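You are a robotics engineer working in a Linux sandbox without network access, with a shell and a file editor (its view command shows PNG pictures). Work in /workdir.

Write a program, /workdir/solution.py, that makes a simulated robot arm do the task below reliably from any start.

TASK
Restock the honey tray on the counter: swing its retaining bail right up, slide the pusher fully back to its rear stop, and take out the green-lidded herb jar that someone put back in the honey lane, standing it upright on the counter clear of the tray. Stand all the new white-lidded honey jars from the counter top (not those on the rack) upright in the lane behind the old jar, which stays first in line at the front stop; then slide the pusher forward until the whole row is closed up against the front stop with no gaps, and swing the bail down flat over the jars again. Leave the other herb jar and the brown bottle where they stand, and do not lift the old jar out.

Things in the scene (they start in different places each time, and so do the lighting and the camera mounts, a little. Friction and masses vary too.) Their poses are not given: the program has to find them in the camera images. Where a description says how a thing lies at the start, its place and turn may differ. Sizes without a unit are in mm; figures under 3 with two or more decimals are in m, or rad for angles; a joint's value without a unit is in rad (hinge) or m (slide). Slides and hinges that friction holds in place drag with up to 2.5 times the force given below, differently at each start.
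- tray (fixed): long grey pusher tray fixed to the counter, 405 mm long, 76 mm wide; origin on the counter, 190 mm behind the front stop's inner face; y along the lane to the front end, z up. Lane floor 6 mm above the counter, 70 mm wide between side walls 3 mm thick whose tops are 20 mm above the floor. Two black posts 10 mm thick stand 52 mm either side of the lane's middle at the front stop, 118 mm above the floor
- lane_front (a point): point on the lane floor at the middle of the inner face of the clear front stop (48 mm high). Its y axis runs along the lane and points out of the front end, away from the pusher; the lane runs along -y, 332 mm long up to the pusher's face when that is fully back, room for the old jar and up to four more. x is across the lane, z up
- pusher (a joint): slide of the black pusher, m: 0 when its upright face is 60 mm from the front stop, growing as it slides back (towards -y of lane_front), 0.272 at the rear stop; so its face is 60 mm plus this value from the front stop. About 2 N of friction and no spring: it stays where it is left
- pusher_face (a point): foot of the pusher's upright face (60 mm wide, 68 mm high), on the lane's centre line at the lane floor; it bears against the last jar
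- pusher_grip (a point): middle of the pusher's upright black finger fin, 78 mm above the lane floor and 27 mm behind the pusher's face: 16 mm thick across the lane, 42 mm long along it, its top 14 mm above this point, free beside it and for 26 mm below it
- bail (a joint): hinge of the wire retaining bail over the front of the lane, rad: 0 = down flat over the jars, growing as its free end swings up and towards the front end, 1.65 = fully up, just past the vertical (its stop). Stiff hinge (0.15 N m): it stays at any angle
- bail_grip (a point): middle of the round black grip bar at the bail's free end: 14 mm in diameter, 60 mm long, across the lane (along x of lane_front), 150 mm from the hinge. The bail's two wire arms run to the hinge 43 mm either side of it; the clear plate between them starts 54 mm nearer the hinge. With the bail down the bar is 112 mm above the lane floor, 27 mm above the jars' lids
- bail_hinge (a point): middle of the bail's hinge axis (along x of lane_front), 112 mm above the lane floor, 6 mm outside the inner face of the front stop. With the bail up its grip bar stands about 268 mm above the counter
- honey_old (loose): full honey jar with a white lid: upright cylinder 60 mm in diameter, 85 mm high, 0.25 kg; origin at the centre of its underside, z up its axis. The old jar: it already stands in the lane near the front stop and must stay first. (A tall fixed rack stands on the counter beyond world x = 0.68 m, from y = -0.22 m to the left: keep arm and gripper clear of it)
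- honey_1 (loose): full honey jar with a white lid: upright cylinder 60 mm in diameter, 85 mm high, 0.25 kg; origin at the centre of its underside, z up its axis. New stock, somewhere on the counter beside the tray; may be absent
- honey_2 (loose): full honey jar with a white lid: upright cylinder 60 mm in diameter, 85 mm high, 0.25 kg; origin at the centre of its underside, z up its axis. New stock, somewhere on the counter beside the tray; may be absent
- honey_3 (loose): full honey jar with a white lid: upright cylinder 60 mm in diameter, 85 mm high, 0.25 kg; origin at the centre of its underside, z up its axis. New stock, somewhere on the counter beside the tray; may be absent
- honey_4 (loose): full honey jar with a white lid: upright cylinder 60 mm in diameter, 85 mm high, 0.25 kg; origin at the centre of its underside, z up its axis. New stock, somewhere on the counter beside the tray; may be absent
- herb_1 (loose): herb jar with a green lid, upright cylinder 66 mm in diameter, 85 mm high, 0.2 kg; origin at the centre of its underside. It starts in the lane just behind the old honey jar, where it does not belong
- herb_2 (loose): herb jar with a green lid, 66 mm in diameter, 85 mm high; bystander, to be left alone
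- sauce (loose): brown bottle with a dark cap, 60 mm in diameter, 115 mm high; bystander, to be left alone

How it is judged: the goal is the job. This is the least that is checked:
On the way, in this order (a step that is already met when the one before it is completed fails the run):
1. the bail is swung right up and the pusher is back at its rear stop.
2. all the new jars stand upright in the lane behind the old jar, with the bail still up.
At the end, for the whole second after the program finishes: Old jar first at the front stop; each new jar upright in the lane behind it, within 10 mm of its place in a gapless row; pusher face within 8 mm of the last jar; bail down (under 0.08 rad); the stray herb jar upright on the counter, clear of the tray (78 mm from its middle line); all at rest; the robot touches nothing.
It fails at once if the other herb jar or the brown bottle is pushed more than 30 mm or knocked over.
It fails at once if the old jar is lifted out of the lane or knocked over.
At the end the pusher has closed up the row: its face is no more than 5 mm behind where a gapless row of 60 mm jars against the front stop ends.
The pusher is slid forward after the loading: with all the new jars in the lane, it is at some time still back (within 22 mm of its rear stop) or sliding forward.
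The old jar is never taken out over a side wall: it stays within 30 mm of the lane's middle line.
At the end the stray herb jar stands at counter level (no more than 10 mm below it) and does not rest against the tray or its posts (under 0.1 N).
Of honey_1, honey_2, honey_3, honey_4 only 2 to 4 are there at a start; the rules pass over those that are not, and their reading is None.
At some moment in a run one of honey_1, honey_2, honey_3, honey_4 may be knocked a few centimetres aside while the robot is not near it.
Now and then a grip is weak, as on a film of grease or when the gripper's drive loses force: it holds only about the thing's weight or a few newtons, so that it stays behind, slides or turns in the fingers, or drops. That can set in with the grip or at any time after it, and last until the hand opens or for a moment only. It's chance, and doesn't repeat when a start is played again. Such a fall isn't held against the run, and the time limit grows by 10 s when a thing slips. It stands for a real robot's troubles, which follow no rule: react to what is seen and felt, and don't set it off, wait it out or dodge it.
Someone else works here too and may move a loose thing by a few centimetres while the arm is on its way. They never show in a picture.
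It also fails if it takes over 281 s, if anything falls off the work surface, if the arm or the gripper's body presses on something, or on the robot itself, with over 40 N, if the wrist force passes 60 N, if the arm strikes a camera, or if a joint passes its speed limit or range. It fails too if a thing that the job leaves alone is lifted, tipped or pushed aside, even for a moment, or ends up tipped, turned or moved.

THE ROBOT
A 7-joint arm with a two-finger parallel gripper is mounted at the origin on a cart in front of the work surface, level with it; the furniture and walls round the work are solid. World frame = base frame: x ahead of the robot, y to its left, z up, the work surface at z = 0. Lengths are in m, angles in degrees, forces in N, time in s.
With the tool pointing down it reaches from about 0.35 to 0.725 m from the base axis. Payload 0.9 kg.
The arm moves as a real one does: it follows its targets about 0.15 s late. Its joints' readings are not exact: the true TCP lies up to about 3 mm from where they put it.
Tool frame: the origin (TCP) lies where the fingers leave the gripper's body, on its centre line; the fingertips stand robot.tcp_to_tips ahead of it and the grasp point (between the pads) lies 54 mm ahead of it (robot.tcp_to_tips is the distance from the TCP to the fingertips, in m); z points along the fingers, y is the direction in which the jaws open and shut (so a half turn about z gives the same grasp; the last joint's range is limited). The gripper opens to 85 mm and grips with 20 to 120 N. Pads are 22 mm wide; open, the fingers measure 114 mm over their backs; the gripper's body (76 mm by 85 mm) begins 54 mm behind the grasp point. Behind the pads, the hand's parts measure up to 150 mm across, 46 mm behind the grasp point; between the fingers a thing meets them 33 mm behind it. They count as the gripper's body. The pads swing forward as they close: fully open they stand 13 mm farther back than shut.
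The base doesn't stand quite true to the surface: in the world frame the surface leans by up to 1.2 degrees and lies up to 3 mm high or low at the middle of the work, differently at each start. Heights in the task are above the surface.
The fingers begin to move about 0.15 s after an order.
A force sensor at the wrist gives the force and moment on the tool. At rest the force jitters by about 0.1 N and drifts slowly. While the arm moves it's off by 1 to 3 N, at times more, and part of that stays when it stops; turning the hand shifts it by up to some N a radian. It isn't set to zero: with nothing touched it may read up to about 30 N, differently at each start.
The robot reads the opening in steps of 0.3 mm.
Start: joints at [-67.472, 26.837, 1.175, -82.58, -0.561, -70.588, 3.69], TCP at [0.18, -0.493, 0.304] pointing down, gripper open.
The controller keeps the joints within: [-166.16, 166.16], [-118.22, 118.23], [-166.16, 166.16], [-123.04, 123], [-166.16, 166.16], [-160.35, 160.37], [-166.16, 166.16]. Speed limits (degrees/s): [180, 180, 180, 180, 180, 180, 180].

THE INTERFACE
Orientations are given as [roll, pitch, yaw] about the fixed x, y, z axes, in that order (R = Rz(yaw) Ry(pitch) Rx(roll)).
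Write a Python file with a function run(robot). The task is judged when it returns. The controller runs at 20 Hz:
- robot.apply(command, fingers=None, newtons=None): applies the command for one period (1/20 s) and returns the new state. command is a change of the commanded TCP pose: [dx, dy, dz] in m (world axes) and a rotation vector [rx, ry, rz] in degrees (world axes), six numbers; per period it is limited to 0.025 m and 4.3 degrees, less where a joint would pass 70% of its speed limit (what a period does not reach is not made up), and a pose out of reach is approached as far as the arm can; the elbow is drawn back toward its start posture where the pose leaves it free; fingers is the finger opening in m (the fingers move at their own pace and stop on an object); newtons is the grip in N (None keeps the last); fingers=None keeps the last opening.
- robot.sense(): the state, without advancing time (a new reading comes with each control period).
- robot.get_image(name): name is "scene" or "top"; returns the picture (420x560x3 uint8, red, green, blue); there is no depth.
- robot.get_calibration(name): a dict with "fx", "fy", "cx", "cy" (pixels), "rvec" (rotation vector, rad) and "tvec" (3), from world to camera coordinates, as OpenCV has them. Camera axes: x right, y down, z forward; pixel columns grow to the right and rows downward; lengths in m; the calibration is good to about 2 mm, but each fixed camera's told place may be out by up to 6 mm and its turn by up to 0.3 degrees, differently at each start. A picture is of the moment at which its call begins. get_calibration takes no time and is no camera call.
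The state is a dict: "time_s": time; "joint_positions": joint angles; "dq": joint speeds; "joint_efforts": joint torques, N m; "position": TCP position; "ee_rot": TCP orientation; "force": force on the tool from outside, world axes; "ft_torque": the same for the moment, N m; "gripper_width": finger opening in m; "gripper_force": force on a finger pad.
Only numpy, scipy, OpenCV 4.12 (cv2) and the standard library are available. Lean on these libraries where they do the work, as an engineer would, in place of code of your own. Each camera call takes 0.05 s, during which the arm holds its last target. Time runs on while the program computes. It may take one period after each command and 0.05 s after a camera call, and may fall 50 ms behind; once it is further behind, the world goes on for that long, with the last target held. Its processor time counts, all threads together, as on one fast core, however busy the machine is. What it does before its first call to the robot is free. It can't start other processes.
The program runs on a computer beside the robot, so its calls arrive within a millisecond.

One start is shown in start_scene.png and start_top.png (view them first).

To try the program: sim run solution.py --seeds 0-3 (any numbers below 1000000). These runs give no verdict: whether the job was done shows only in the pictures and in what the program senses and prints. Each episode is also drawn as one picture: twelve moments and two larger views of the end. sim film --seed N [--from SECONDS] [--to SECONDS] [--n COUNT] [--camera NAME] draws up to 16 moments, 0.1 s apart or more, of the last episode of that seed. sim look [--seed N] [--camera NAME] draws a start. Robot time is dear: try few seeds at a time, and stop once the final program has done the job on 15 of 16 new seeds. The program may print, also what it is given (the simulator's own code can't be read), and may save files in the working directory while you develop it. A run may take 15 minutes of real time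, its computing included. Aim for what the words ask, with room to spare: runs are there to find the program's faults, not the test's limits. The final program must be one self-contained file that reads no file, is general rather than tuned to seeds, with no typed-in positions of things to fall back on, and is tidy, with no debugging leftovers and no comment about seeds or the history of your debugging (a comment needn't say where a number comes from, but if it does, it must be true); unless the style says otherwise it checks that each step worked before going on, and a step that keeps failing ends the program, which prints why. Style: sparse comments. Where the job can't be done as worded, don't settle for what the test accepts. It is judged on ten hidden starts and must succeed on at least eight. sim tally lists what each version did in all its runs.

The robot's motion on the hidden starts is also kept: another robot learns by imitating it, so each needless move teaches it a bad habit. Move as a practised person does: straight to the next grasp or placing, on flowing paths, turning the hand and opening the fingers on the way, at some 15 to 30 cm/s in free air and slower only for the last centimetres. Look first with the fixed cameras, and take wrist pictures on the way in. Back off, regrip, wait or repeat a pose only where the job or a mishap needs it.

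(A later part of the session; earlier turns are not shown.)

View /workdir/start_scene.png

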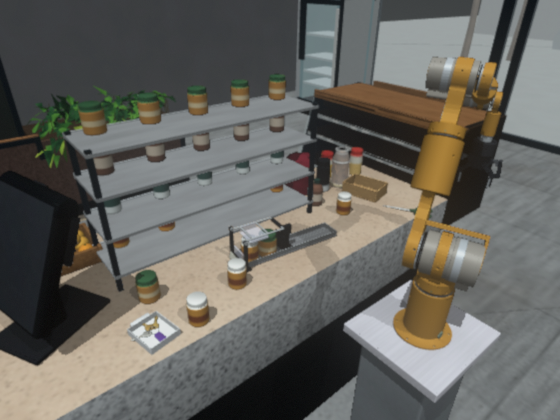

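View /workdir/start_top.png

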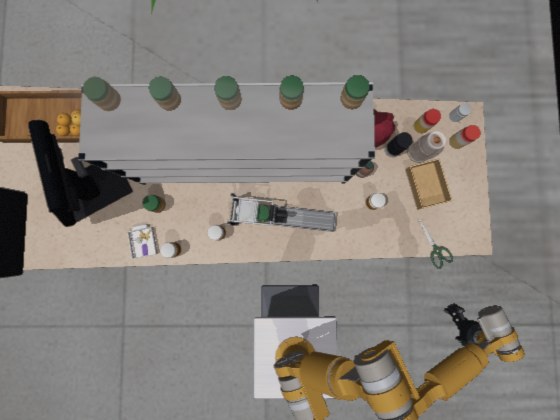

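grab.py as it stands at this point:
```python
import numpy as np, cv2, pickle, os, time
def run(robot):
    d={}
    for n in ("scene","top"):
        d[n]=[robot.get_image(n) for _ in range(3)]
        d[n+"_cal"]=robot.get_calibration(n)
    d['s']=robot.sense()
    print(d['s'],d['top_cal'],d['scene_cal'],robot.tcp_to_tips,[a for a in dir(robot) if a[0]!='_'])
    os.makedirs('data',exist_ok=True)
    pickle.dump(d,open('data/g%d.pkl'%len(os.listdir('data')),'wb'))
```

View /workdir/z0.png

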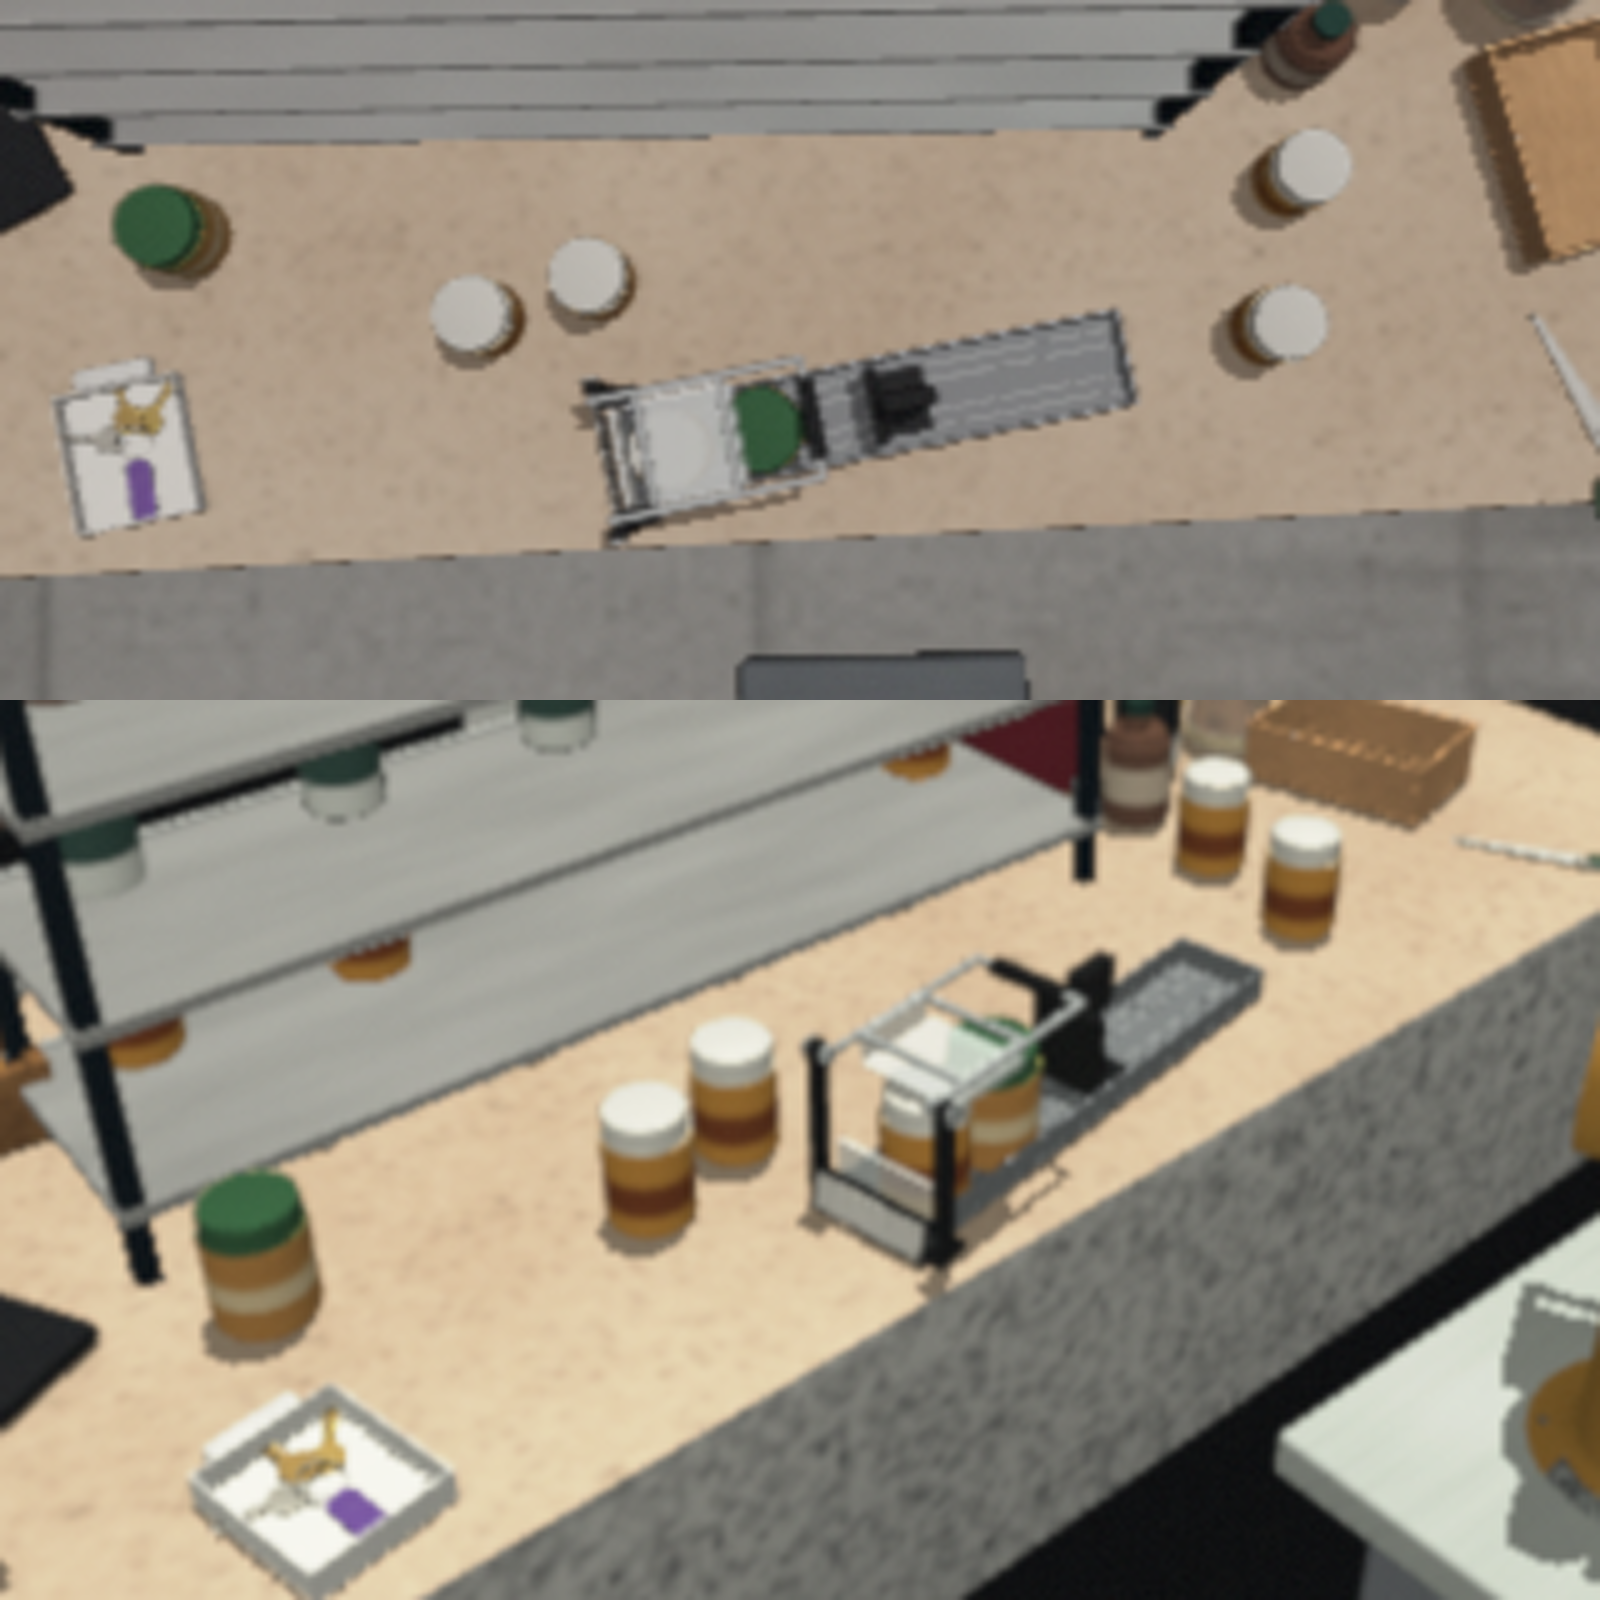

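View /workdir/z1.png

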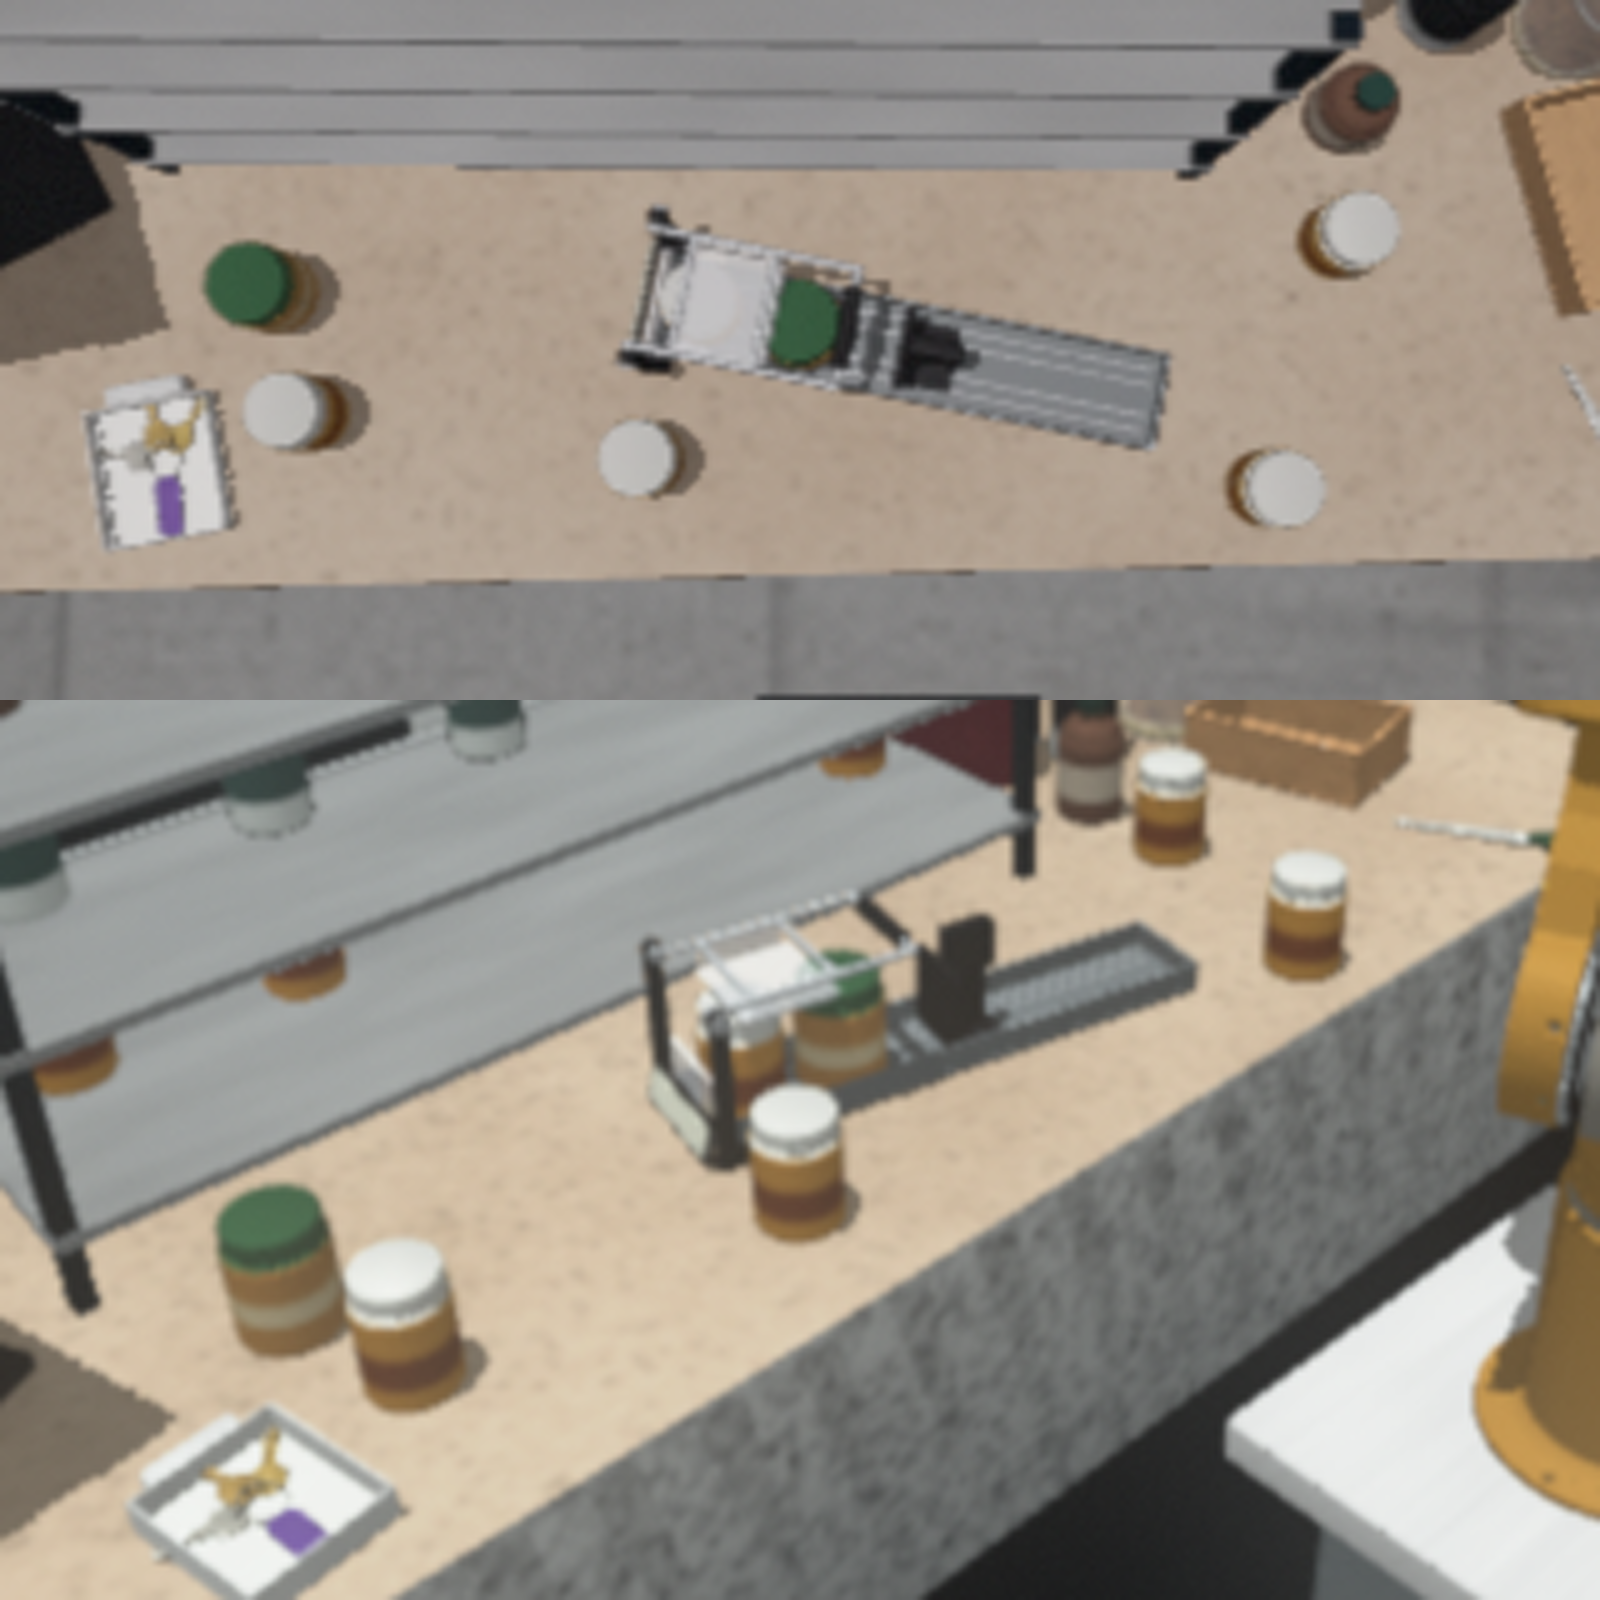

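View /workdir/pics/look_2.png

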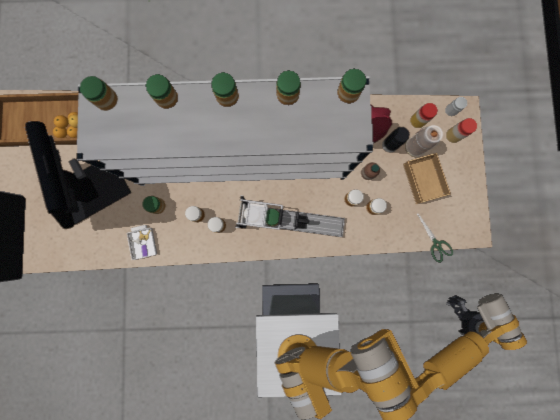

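```bash
cd /workdir; sed -i '/print/d' grab.py; sim run grab.py --seeds 2-17 | grep -c ran; ls data
cat > orth.py <<'E'
import pickle,cv2,numpy as np,glob
from scipy.spatial.transform import Rotation as R
def orth(im,c,z,res=0.002):
    xs=np.arange(0.78,0.3,-res);ys=np.arange(0.62,-0.55,-res)
    X,Y=np.meshgrid(xs,ys,indexing='ij')
    P=np.stack([X,Y,np.full_like(X,z)],-1)@R.from_rotvec(c['rvec']).as_matrix().T+c['tvec']
    return cv2.remap(im,(P[...,0]/P[...,2]*c['fx']+c['cx']).astype('f4'),(P[...,1]/P[...,2]*c['fy']+c['cy']).astype('f4'),cv2.INTER_CUBIC)
if __name__=='__main__':
  L=[]
  for i in range(18):
    d=pickle.load(open(f'data/g{i}.pkl','rb'))
    o=orth(d['top'][0],d['top_cal'],0.0)
    for x in (.4,.5,.6,.7): cv2.putText(o,str(x),(0,int((.78-x)/.002)),0,.4,(255,0,0))
    for y in (-.4,-.2,0,.2,.4): cv2.putText(o,'|'+str(y),(int((.62-y)/.002),235),0,.4,(255,0,0))
    L.append(o)
    for n in('top','scene'):
        c=d[n+'_cal'];print(np.round(-R.from_rotvec(c['rvec']).inv().apply(c['tvec']),3),end=' ')
    print()
  cv2.imwrite('o.png',np.vstack([np.hstack(L[i:i+3]) for i in range(0,18,3)])[...,::-1])
E
python3 orth.py
```

View /workdir/o.png

```text
16
g0.pkl
g1.pkl
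g10.pkl
g11.pkl
g12.pkl
g13.pkl
g14.pkl
g15.pkl
g16.pkl
g17.pkl
g2.pkl
g3.pkl
g4.pkl
g5.pkl
g6.pkl
g7.pkl
g8.pkl
g9.pkl
[0.468 0.064 1.4  ] [-0.349  0.85   0.839] 
[0.446 0.058 1.405] [-0.378  0.822  0.833] 
[0.426 0.035 1.426] [-0.386  0.819  0.837] 
[0.418 0.046 1.416] [-0.39   0.837  0.817] 
[0.422 0.037 1.424] [-0.371  0.844  0.836] 
[0.463 0.066 1.399] [-0.357  0.856  0.857] 
[0.45  0.037 1.43 ] [-0.349  0.856  0.865] 
[0.433 0.049 1.395] [-0.4    0.824  0.823] 
[0.438 0.066 1.423] [-0.371  0.869  0.828] 
[0.43  0.07  1.417] [-0.388  0.852  0.847] 
[0.454 0.046 1.432] [-0.38   0.846  0.841] 
[0.412 0.069 1.392] [-0.398  0.86   0.827] 
[0.407 0.067 1.427] [-0.373  0.854  0.818] 
[0.462 0.039 1.406] [-0.364  0.844  0.839] 
[0.408 0.067 1.394] [-0.381  0.852  0.805] 
[0.42  0.024 1.392] [-0.4    0.831  0.824] 
[0.436 0.047 1.394] [-0.374  0.825  0.835] 
[0.423 0.068 1.43 ] [-0.379  0.833  0.838]
```

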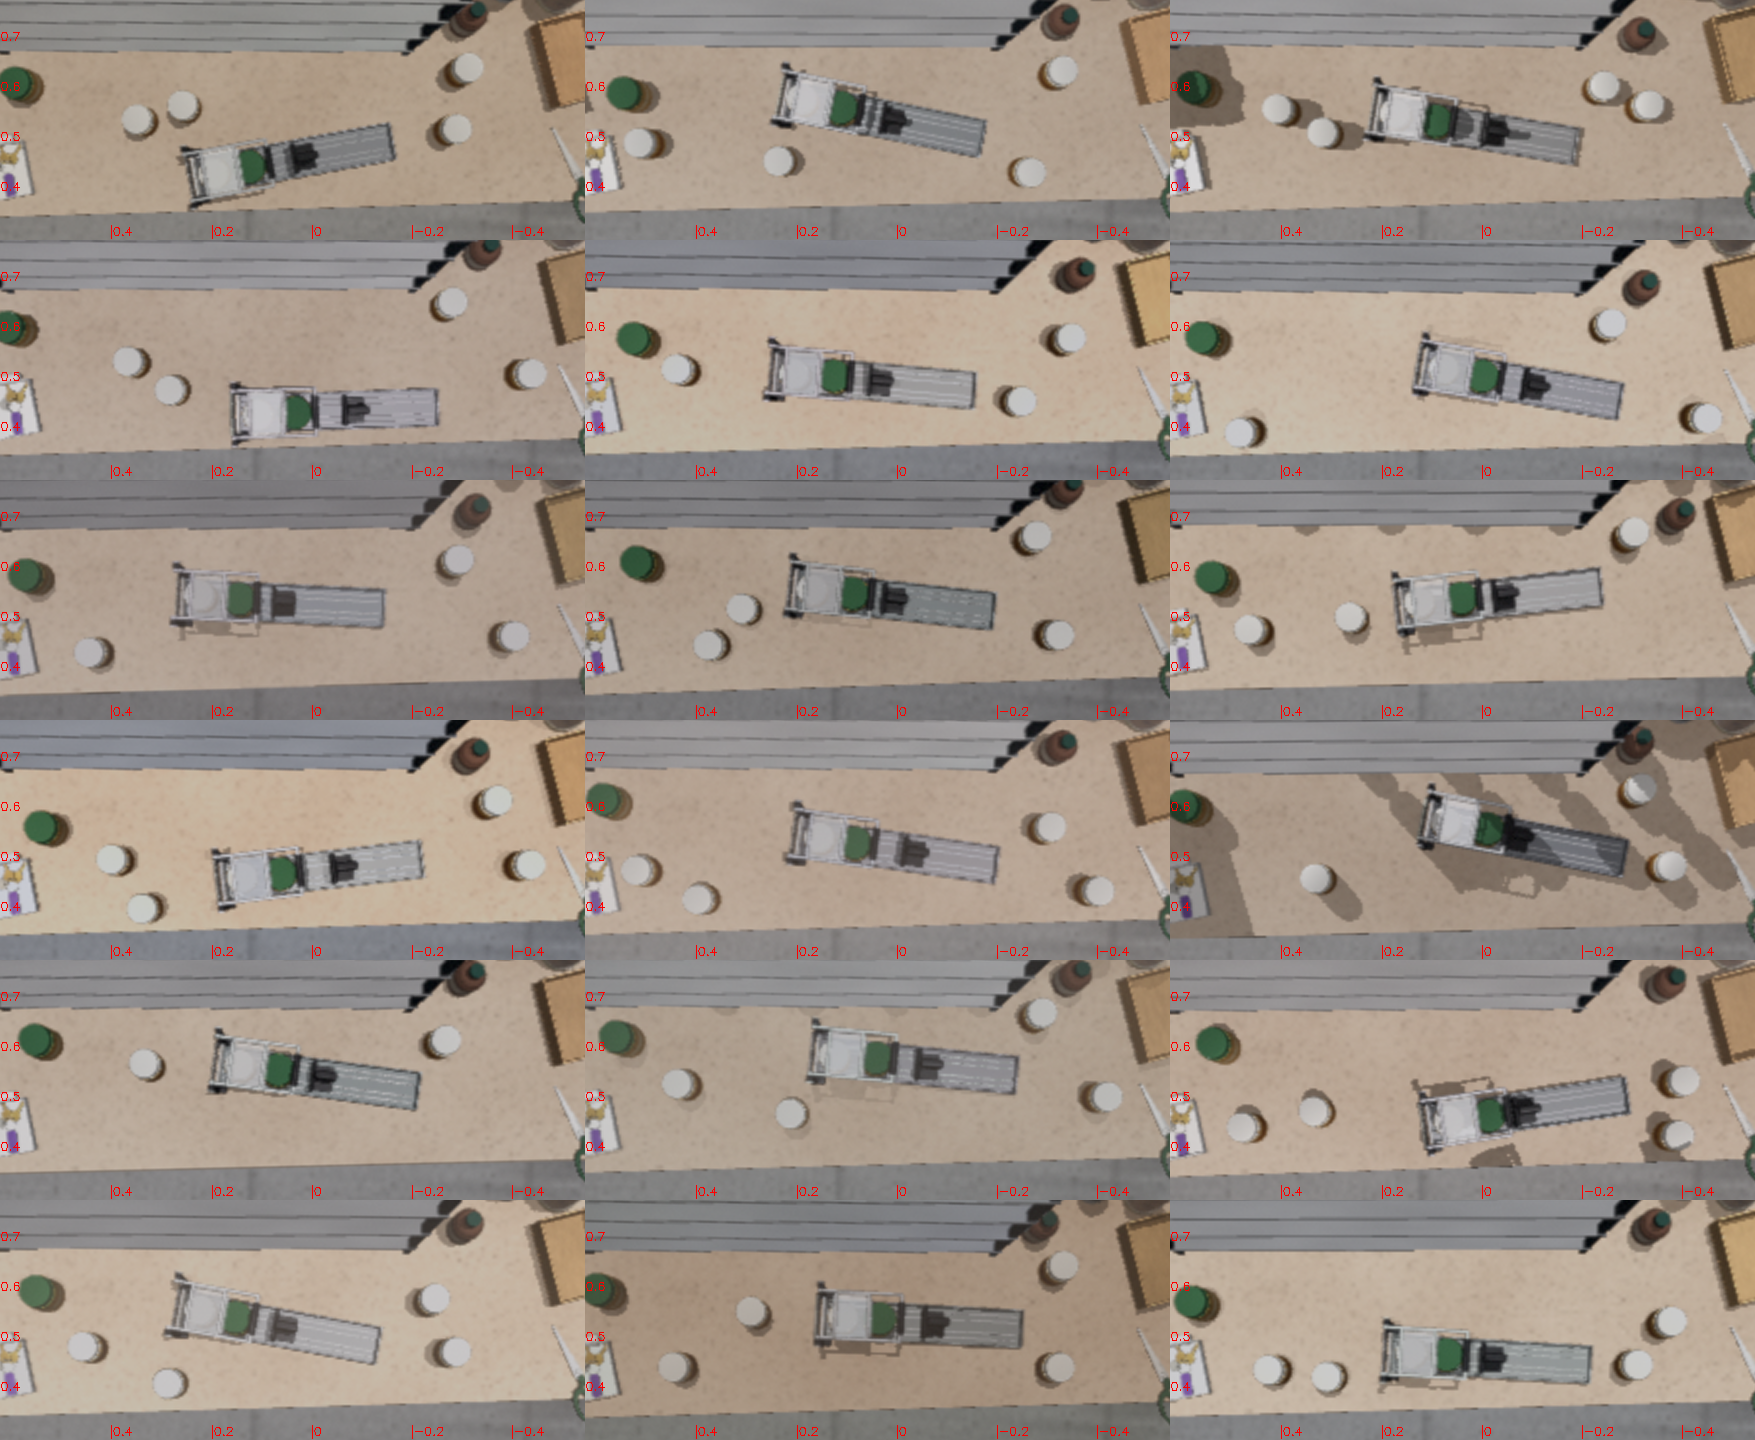

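```bash
cd /workdir; cat > ex.py <<'E'
import numpy as np, pickle
from scipy.spatial.transform import Rotation as R
def run(robot):
    s=robot.sense(); p=s['position'].copy(); r=R.from_euler('xyz',s['ee_rot'],degrees=True)
    log=[];ims=[]
    def go(p1,yaw,T,tilt=(0,0),f=None):
        nonlocal p,r
        r1=R.from_euler('xy',tilt,degrees=True)*R.from_euler('xyz',[180,0,yaw],degrees=True)
        p0,r0=p.copy(),r; w=(r1*r0.inv()).as_rotvec(); n=int(T*20)
        for i in range(1,n+11):
            u=min(i/n,1);u=u*u*(3-2*u)
            pn=p0+(np.array(p1)-p0)*u; rn=R.from_rotvec(w*u)*r0
            s=robot.apply(np.r_[pn-p,(rn*r.inv()).as_rotvec(degrees=True)],fingers=f); p,r=pn,rn
            log.append((s,p.copy(),r.as_quat()))
        ims.append((s,robot.get_image('top'),robot.get_image('scene')))
        print(np.round(s['position']-p,4),np.round(s['joint_positions']),np.round(s['force'],1),np.round(s['ft_torque'],3))
    go([.5,-.3,.25],-90,2)
    go([.5,-.1,.25],-90,1.2,f=0.0)
    go([.5,.1,.25],0,2,f=0.085)
    go([.45,.4,.25],-90,2.5,f=0.06)
    go([.45,.4,.25],-130,1.5,(20,0))
    go([.45,0,.30],-90,2,(0,-35))
    go([.45,-.2,.30],-90,2,(-35,0))
    go([.45,-.3,.30],-160,2,(0,0))
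    pickle.dump((log,ims,robot.get_calibration('top'),robot.get_calibration('scene')),open('ex.pkl','wb'))
E
sim run ex.py --seeds 0; python3 -c "
import pickle,cv2,numpy as np
log,ims,_,_=pickle.load(open('ex.pkl','rb'))
cv2.imwrite('o.png',cv2.resize(np.vstack([np.hstack([ims[i][1][80:,100:480],ims[i][2][:340,120:500],ims[i+1][1][80:,100:480],ims[i+1][2][:340,120:500]]) for i in (0,2,4,6)]),None,fx=1.3,fy=1.3,interpolation=cv2.INTER_CUBIC)[...,::-1])
"
```

View /workdir/o.png

```text
seed 0: ran (21.3 s)
  peaks (forces smoothed over 0.04 s; joint_speed as a share of its limit): {'wrist_N': 0.73, 'joint_speed': 0.35}
  printed:
    [-0.0001 -0.0003  0.0007] [-30.  36.   3. -76.  -2. -68.  63.] [  5.3  10.6 -17.8] [ 0.419 -0.016  0.104]
    [-0.0001 -0.0006  0.0006] [ -9.  28.   1. -91.  -1. -61.  83.] [  5.6  10.7 -17.7] [ 0.416 -0.037  0.111]
    [ 0.     -0.0003  0.0007] [  5.  26.  14. -94.  -7. -61.  21.] [  4.4  10.3 -17.5] [ 0.196 -0.113 -0.014]
    [-0.      0.0008 -0.0002] [ 45.  40.  -2. -70.   1. -70. 134.] [  5.7  10.3 -17.6] [ 0.388 -0.034  0.102]
    [-0.     -0.0001  0.0006] [ 39.  34.  -2. -80.  20. -55. 158.] [  6.  10. -18.] [ 0.057 -0.112  0.038]
    [-0.0001 -0.0004  0.001 ] [  19.    8.  -15. -119.   -2.  -18.   97.] [  5.7  10.3 -17.4] [0.279 0.719 0.291]
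    [ 0.0004 -0.0006  0.0002] [  12.   28.  -25. -100.  -30.  -52.   98.] [  5.4  10.2 -18.1] [1.04  0.015 0.219]
    [0.0007 0.     0.0004] [-24.  32. -12. -77.   6. -72. 125.] [  5.5  10.1 -17.7] [ 0.515 -0.2    0.065]
seed 0 drawn, picture: /workdir/pics/film_19_0.png
1 run
```

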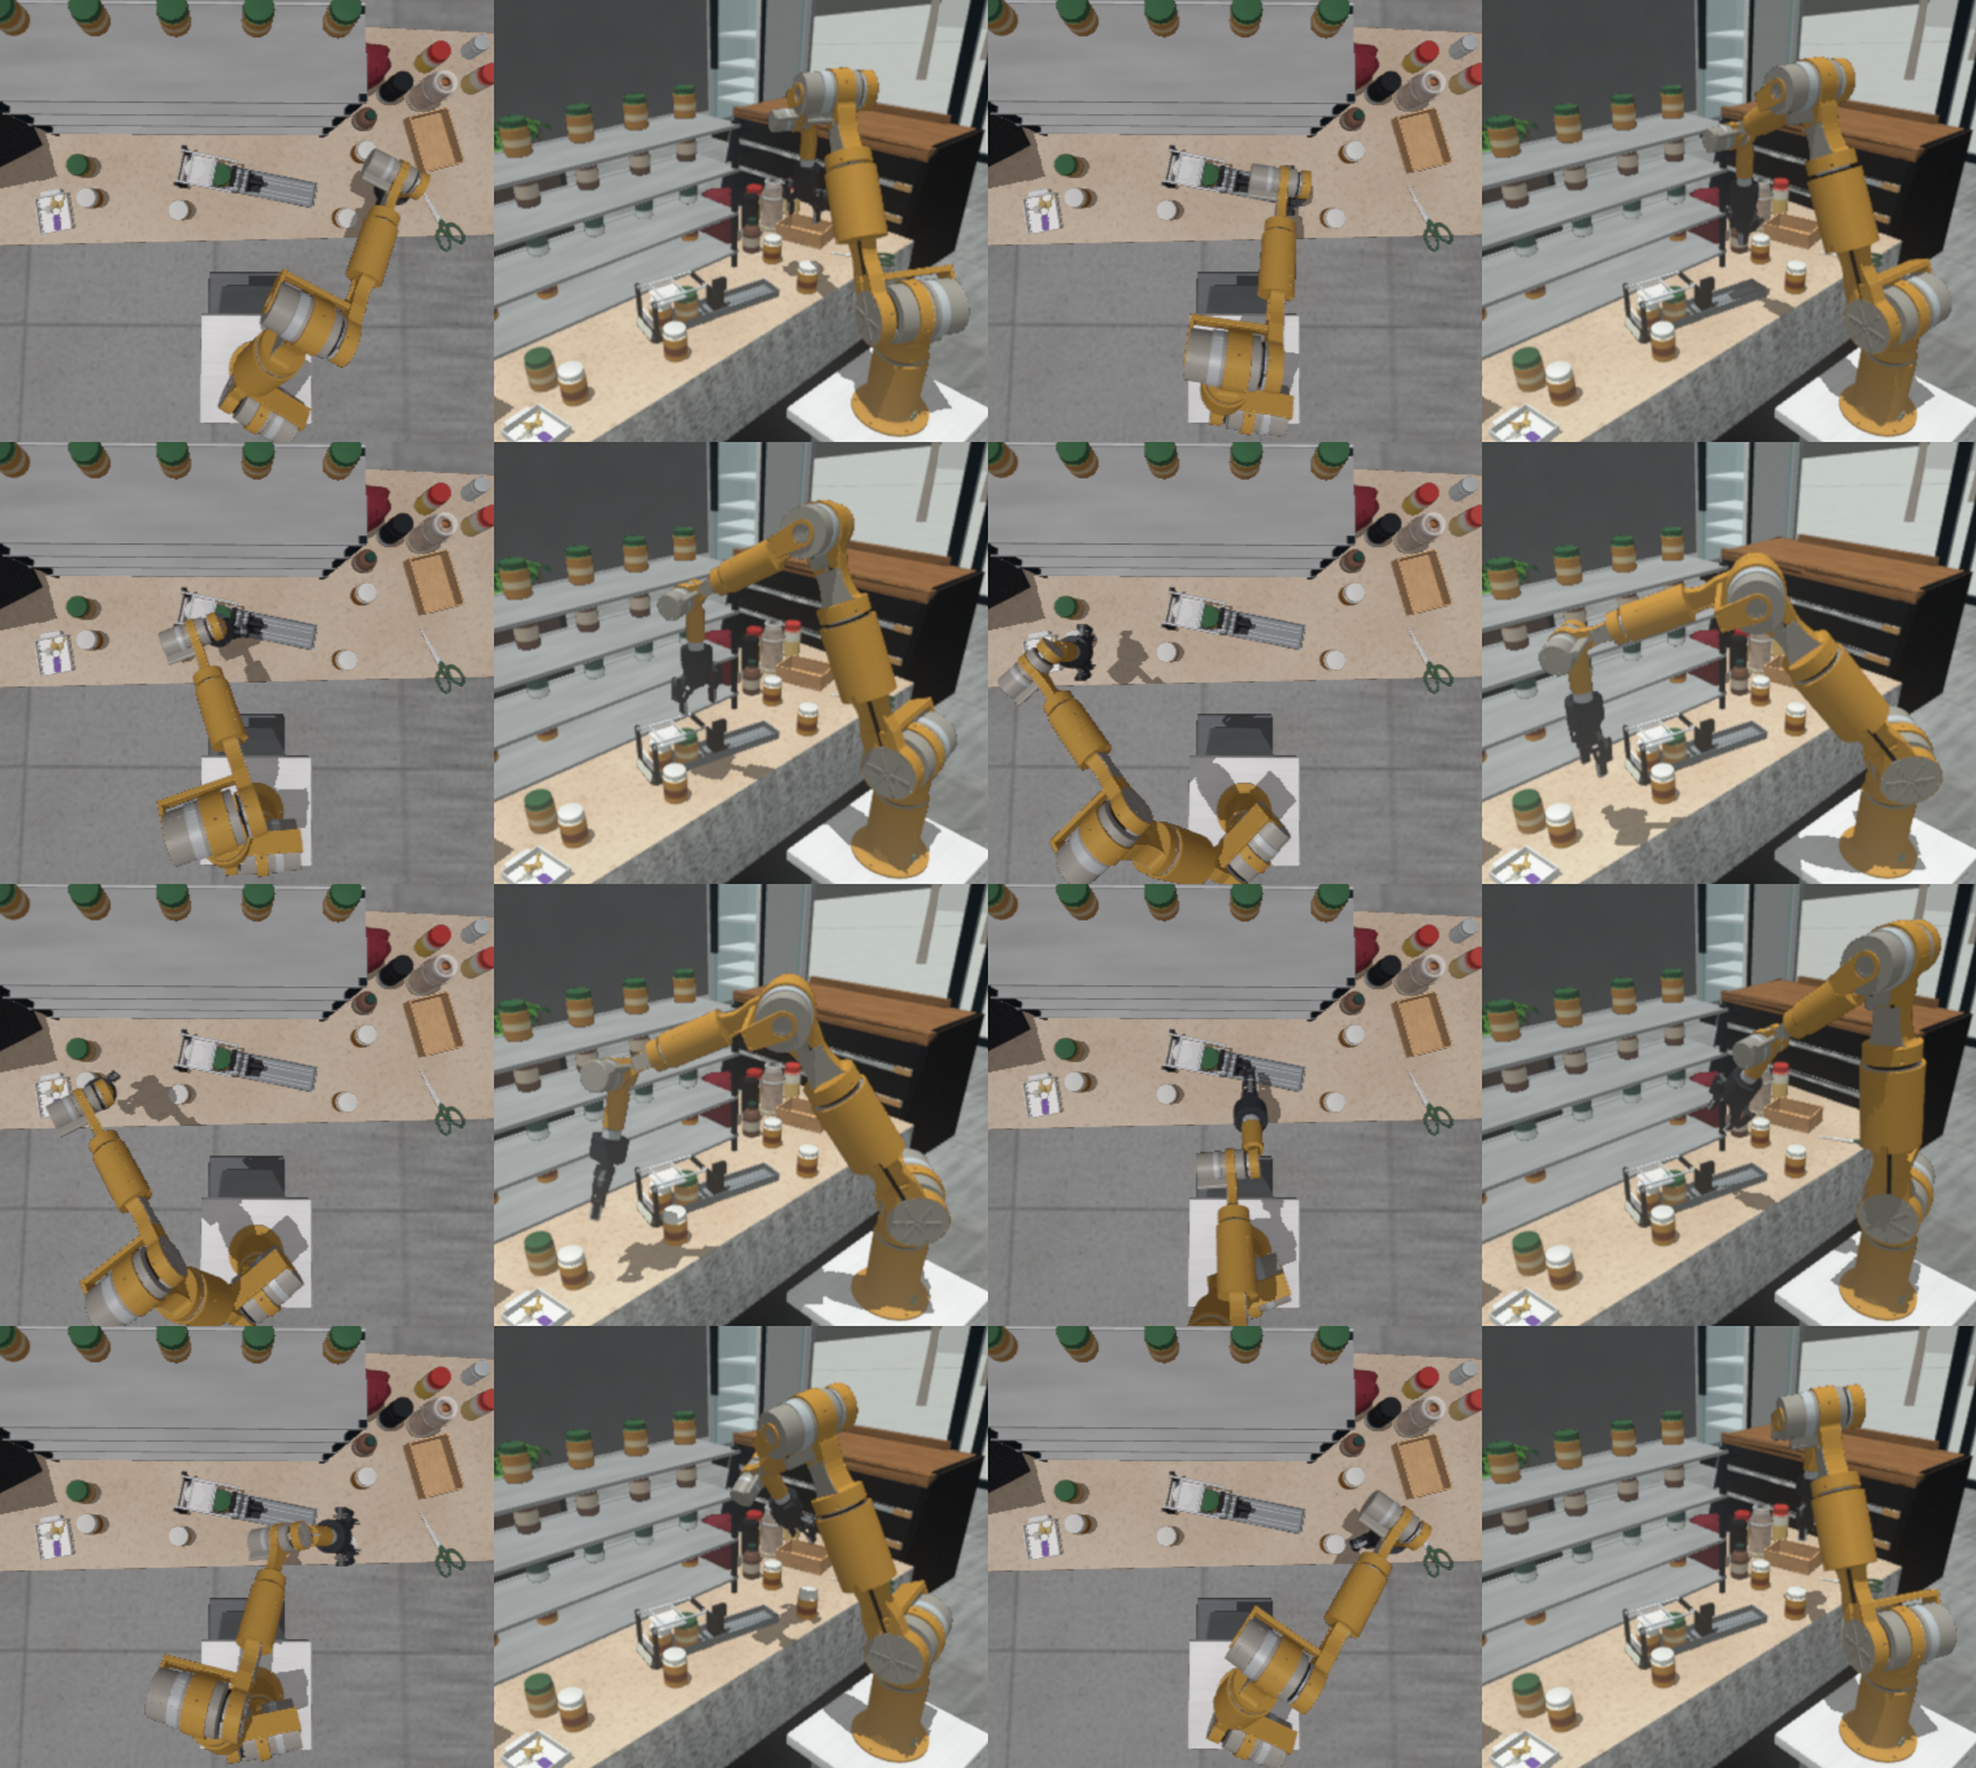

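```bash
cd /workdir; cat > kin.py <<'E'
import pickle,numpy as np,cv2
from scipy.spatial.transform import Rotation as R
from scipy.optimize import least_squares
import matplotlib; matplotlib.use('Agg'); import matplotlib.pyplot as plt
E
python3 kin.py; cat > kin.py <<'E'
import pickle,numpy as np,cv2,itertools
from scipy.spatial.transform import Rotation as R
from scipy.optimize import least_squares
np.set_printoptions(precision=4,suppress=True,linewidth=160)
log,ims,ct,cs=pickle.load(open('ex.pkl','rb'))
Q=np.radians([l[0]['joint_positions'] for l in log]);P=np.array([l[0]['position'] for l in log]);RR=R.from_euler('xyz',[l[0]['ee_rot'] for l in log],degrees=True)
best=None
for sg in itertools.product((1,-1),repeat=6):
    sg=(1,)+sg;r=R.identity(len(Q));rs=[]
    for i,a in enumerate('zyzyzyz'):
        r=r*R.from_euler(a,sg[i]*Q[:,i]);rs.append(r)
    d=r.inv()*RR;e=(d*d.mean().inv()).magnitude().mean()
    if best is None or e<best[0]:best=(e,sg,rs,d.mean())
print(best[0],best[1],best[3].as_euler('xyz',degrees=True))
rs=best[2]
A=np.concatenate([r.as_matrix() for r in rs],axis=2).reshape(-1,21)
x=np.linalg.lstsq(A,P.ravel(),rcond=1e-4)[0];print(x.reshape(7,3),np.abs(A@x-P.ravel()).max())
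for l in log[0:90:2]: s=l[0];print(round(s['time_s'],2),l[1],s['position']-l[1],s['force'],s['ft_torque'],s['gripper_width'])
for l in log[84:120]: print(l[0]['gripper_width'],end=' ')
for l in log[50:84]: print(l[0]['gripper_width'],l[0]['gripper_force'],end='; ')
E
python3 kin.py
```

View /workdir/pics/film_19_0.png

```text
5.761151991733389e-16 (1, 1, 1, -1, 1, -1, 1) [  0.       0.     179.9712]
[[-0.      0.0354  0.2548]
 [ 0.      0.0354  0.2204]
 [-0.     -0.0281  0.2204]
 [ 0.     -0.0281  0.1716]
 [-0.     -0.0219  0.1716]
 [-0.     -0.0219  0.1149]
 [-0.     -0.      0.1149]] 2.0539125955565396e-15
0.05 [ 0.181  -0.4924  0.3032] [-0.0006 -0.0004  0.0001] [  5.4308  10.5623 -17.7135] [ 0.3431 -0.0261  0.1043] 0.08556
0.15 [ 0.1855 -0.4897  0.3024] [-0.0051 -0.0031  0.0009] [  5.065   10.6318 -17.7097] [0.3356 0.0104 0.1058] 0.08556
0.25 [ 0.1941 -0.4845  0.301 ] [-0.0109 -0.0071  0.0019] [  4.9413  10.2079 -17.6589] [0.3284 0.0256 0.1126] 0.08556
0.35 [ 0.2063 -0.4771  0.299 ] [-0.0157 -0.0103  0.0023] [  5.0236  11.3619 -17.2384] [0.3212 0.0201 0.1045] 0.08556
0.45 [ 0.2217 -0.4679  0.2964] [-0.0199 -0.0129  0.0032] [  5.4706  10.4685 -17.254 ] [ 0.3391 -0.005   0.1044] 0.08556
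0.55 [ 0.2396 -0.4571  0.2934] [-0.024  -0.0154  0.004 ] [  4.9386  10.5617 -18.5849] [0.3349 0.0013 0.0965] 0.08556
0.65 [ 0.2597 -0.4449  0.2901] [-0.0275 -0.0176  0.0047] [  4.8903  11.315  -17.4873] [0.3552 0.0048 0.1017] 0.08556
0.75 [ 0.2815 -0.4318  0.2864] [-0.0302 -0.0192  0.0053] [  4.1996   9.9153 -17.0631] [ 0.3497 -0.011   0.1083] 0.08556
0.85 [ 0.3045 -0.4179  0.2826] [-0.0324 -0.0204  0.0069] [  5.5322   9.6265 -17.7219] [ 0.3644 -0.0154  0.0969] 0.08556
0.95 [ 0.3282 -0.4036  0.2786] [-0.034  -0.0213  0.0087] [  4.8868   9.7152 -18.0757] [ 0.3627 -0.0088  0.1003] 0.08556
1.05 [ 0.3522 -0.3892  0.2746] [-0.0354 -0.0215  0.0086] [  5.4083  10.4887 -17.4833] [ 0.364  -0.0111  0.1181] 0.08556
1.15 [ 0.3759 -0.3749  0.2707] [-0.0369 -0.0207  0.0074] [  5.7164  10.6736 -18.0274] [0.3754 0.0001 0.1033] 0.08556
1.25 [ 0.3989 -0.361   0.2669] [-0.0363 -0.0203  0.0072] [  5.1794  10.579  -17.7355] [ 0.3718 -0.0211  0.1178] 0.08556
1.35 [ 0.4207 -0.3478  0.2632] [-0.0347 -0.0195  0.007 ] [  5.2314  11.1067 -18.8157] [ 0.3949 -0.0241  0.1078] 0.08556
1.45 [ 0.4408 -0.3357  0.2599] [-0.0323 -0.0184  0.0067] [  5.5077   9.8318 -17.8411] [ 0.3927 -0.0177  0.1158] 0.08556
1.55 [ 0.4587 -0.3249  0.2569] [-0.0289 -0.017   0.0062] [  5.6609  11.0671 -17.7268] [ 0.3917 -0.0325  0.1111] 0.08556
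1.65 [ 0.4741 -0.3156  0.2543] [-0.0254 -0.0147  0.0056] [  6.0904  11.4557 -17.2588] [ 0.4141 -0.0305  0.1159] 0.08556
1.75 [ 0.4863 -0.3083  0.2523] [-0.0211 -0.0121  0.0048] [  6.0928  11.3253 -18.3507] [ 0.4265 -0.0253  0.1126] 0.08556
1.85 [ 0.4949 -0.3031  0.2509] [-0.016  -0.009   0.0039] [  6.3623  10.8536 -18.1977] [ 0.4073 -0.0434  0.111 ] 0.08556
1.95 [ 0.4994 -0.3004  0.2501] [-0.0103 -0.0055  0.0029] [  6.6697  10.9894 -18.0389] [ 0.4177 -0.0422  0.1097] 0.08556
2.05 [ 0.5  -0.3   0.25] [-0.0041 -0.002   0.0017] [  6.3915  10.7563 -18.101 ] [ 0.438  -0.063   0.1064] 0.08556
2.15 [ 0.5  -0.3   0.25] [-0.0013 -0.0006  0.001 ] [  5.5679  10.9667 -18.4334] [ 0.4144 -0.0466  0.1075] 0.08556
2.25 [ 0.5  -0.3   0.25] [-0.0007 -0.0006  0.0009] [  5.3011  10.8086 -18.0753] [ 0.4094 -0.0223  0.0994] 0.08556
2.35 [ 0.5  -0.3   0.25] [-0.0004 -0.0005  0.0008] [  5.4605  10.5311 -17.8126] [ 0.4057 -0.0273  0.1104] 0.08556
2.45 [ 0.5  -0.3   0.25] [-0.0002 -0.0003  0.0008] [  5.3051  10.8949 -18.1553] [ 0.41   -0.015   0.1188] 0.08556
2.65 [ 0.5   -0.299  0.25 ] [ 0.0001 -0.0011  0.0007] [  5.7719  10.6892 -18.1444] [ 0.4182 -0.0292  0.1198] 0.08556
2.75 [ 0.5    -0.2914  0.25  ] [ 0.0002 -0.0084  0.0007] [  5.1798  10.4383 -18.1363] [ 0.385  -0.0065  0.1118] 0.08556
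2.85 [ 0.5    -0.2776  0.25  ] [ 0.0008 -0.0175 -0.0006] [  5.6453   9.2604 -17.7806] [ 0.3516 -0.0269  0.1052] 0.07314
2.95 [ 0.5    -0.2589  0.25  ] [ 0.0011 -0.0243 -0.0013] [  6.0765  10.3287 -17.6245] [ 0.3857 -0.0436  0.1189] 0.058995
3.05 [ 0.5    -0.2367  0.25  ] [ 0.001  -0.0296 -0.0005] [  5.7722   9.6182 -17.3038] [ 0.3759 -0.0283  0.1111] 0.043815
3.15 [ 0.5    -0.2125  0.25  ] [ 0.001  -0.0334  0.0001] [  5.8921  10.2622 -18.272 ] [ 0.3811 -0.0354  0.1162] 0.02829
3.25 [ 0.5    -0.1875  0.25  ] [ 0.0011 -0.035   0.0002] [  5.8001  10.082  -17.4116] [ 0.4099 -0.0269  0.1185] 0.012419999999999999
3.35 [ 0.5    -0.1633  0.25  ] [ 0.0011 -0.0347  0.0003] [  5.339    9.5182 -17.4888] [ 0.4018 -0.0162  0.0986] 0.000345
3.45 [ 0.5    -0.1411  0.25  ] [ 0.0011 -0.0323  0.0004] [  5.2963  10.6678 -17.0983] [ 0.4257 -0.0315  0.118 ] 0.0
3.55 [ 0.5    -0.1224  0.25  ] [ 0.001  -0.028   0.0004] [  5.9629  10.1292 -18.4403] [ 0.4348 -0.0154  0.121 ] 0.0
3.65 [ 0.5    -0.1086  0.25  ] [ 0.0009 -0.0215  0.0004] [  5.1655  10.9595 -18.2044] [ 0.448  -0.0256  0.1178] 0.0
3.75 [ 0.5   -0.101  0.25 ] [ 0.0008 -0.0131  0.0005] [  5.6462  11.2171 -18.2819] [ 0.4519 -0.0182  0.1185] 0.0
3.85 [ 0.5  -0.1   0.25] [ 0.0006 -0.0042  0.0005] [  5.7555  11.0165 -17.6118] [ 0.4558 -0.0182  0.1203] 0.0
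3.95 [ 0.5  -0.1   0.25] [ 0.0003 -0.0008  0.0006] [  5.5198  11.0167 -17.9251] [ 0.4314 -0.018   0.1025] 0.0
4.05 [ 0.5  -0.1   0.25] [ 0.0001 -0.0007  0.0006] [  5.481   10.5984 -17.9912] [ 0.4309 -0.0251  0.1178] 0.0
4.15 [ 0.5  -0.1   0.25] [ 0.     -0.0008  0.0006] [  5.2443  10.9161 -17.6859] [ 0.4147 -0.028   0.1089] 0.0
4.25 [ 0.5  -0.1   0.25] [-0.     -0.0007  0.0006] [  5.6272  10.7485 -17.7085] [ 0.407  -0.0271  0.1149] 0.0
4.45 [ 0.5    -0.0996  0.25  ] [-0.0001 -0.0008  0.0006] [  5.5772  10.7965 -17.914 ] [ 0.4114 -0.0191  0.1153] 0.0
4.55 [ 0.5    -0.0968  0.25  ] [-0.0001 -0.0033  0.0006] [  5.7463  10.8267 -17.7799] [ 0.4018 -0.011   0.112 ] 0.0
4.65 [ 0.5    -0.0914  0.25  ] [-0.0002 -0.0077  0.0006] [  5.8228  10.4541 -17.9429] [ 0.3922 -0.0245  0.1192] 0.013455
0.0 0.0 0.0 0.0058649999999999996 0.013455 0.0207 0.02829 0.035879999999999995 0.043125 0.050714999999999996 0.05796 0.065205 0.07245 0.07900499999999999 0.08452499999999999 0.08487 0.08487 0.08487 0.08487 0.08487 0.08487 0.08487 0.08487 0.08487 0.08487 0.08487 0.08487 0.08487 0.08487 0.08487 0.08487 0.08487 0.08487 0.08487 0.08487 0.08487 0.08556 0.0; 0.08556 0.0; 0.08556 0.0; 0.079695 0.0; 0.07314 0.0; 0.06624 0.0; 0.058995 0.0; 0.05175 0.0; 0.043815 0.0; 0.036225 0.0; 0.02829 0.0; 0.020354999999999998 0.0; 0.012419999999999999 0.0; 0.004484999999999999 0.0; 0.000345 0.0; 0.0 0.0; 0.0 0.0; 0.0 0.0; 0.0 0.0; 0.0 0.0; 0.0 0.0; 0.0 0.0; 0.0 0.0; 0.0 0.0; 0.0 0.0; 0.0 0.0; 0.0 0.0; 0.0 0.0; 0.0 0.0; 0.0 0.0; 0.0 0.0; 0.0 0.0; 0.0 0.0; 0.0 0.0; 
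Traceback (most recent call last):
  File "/workdir/kin.py", line 4, in <module>
    import matplotlib; matplotlib.use('Agg'); import matplotlib.pyplot as plt
    ^^^^^^^^^^^^^^^^^
ModuleNotFoundError: No module named 'matplotlib'
```

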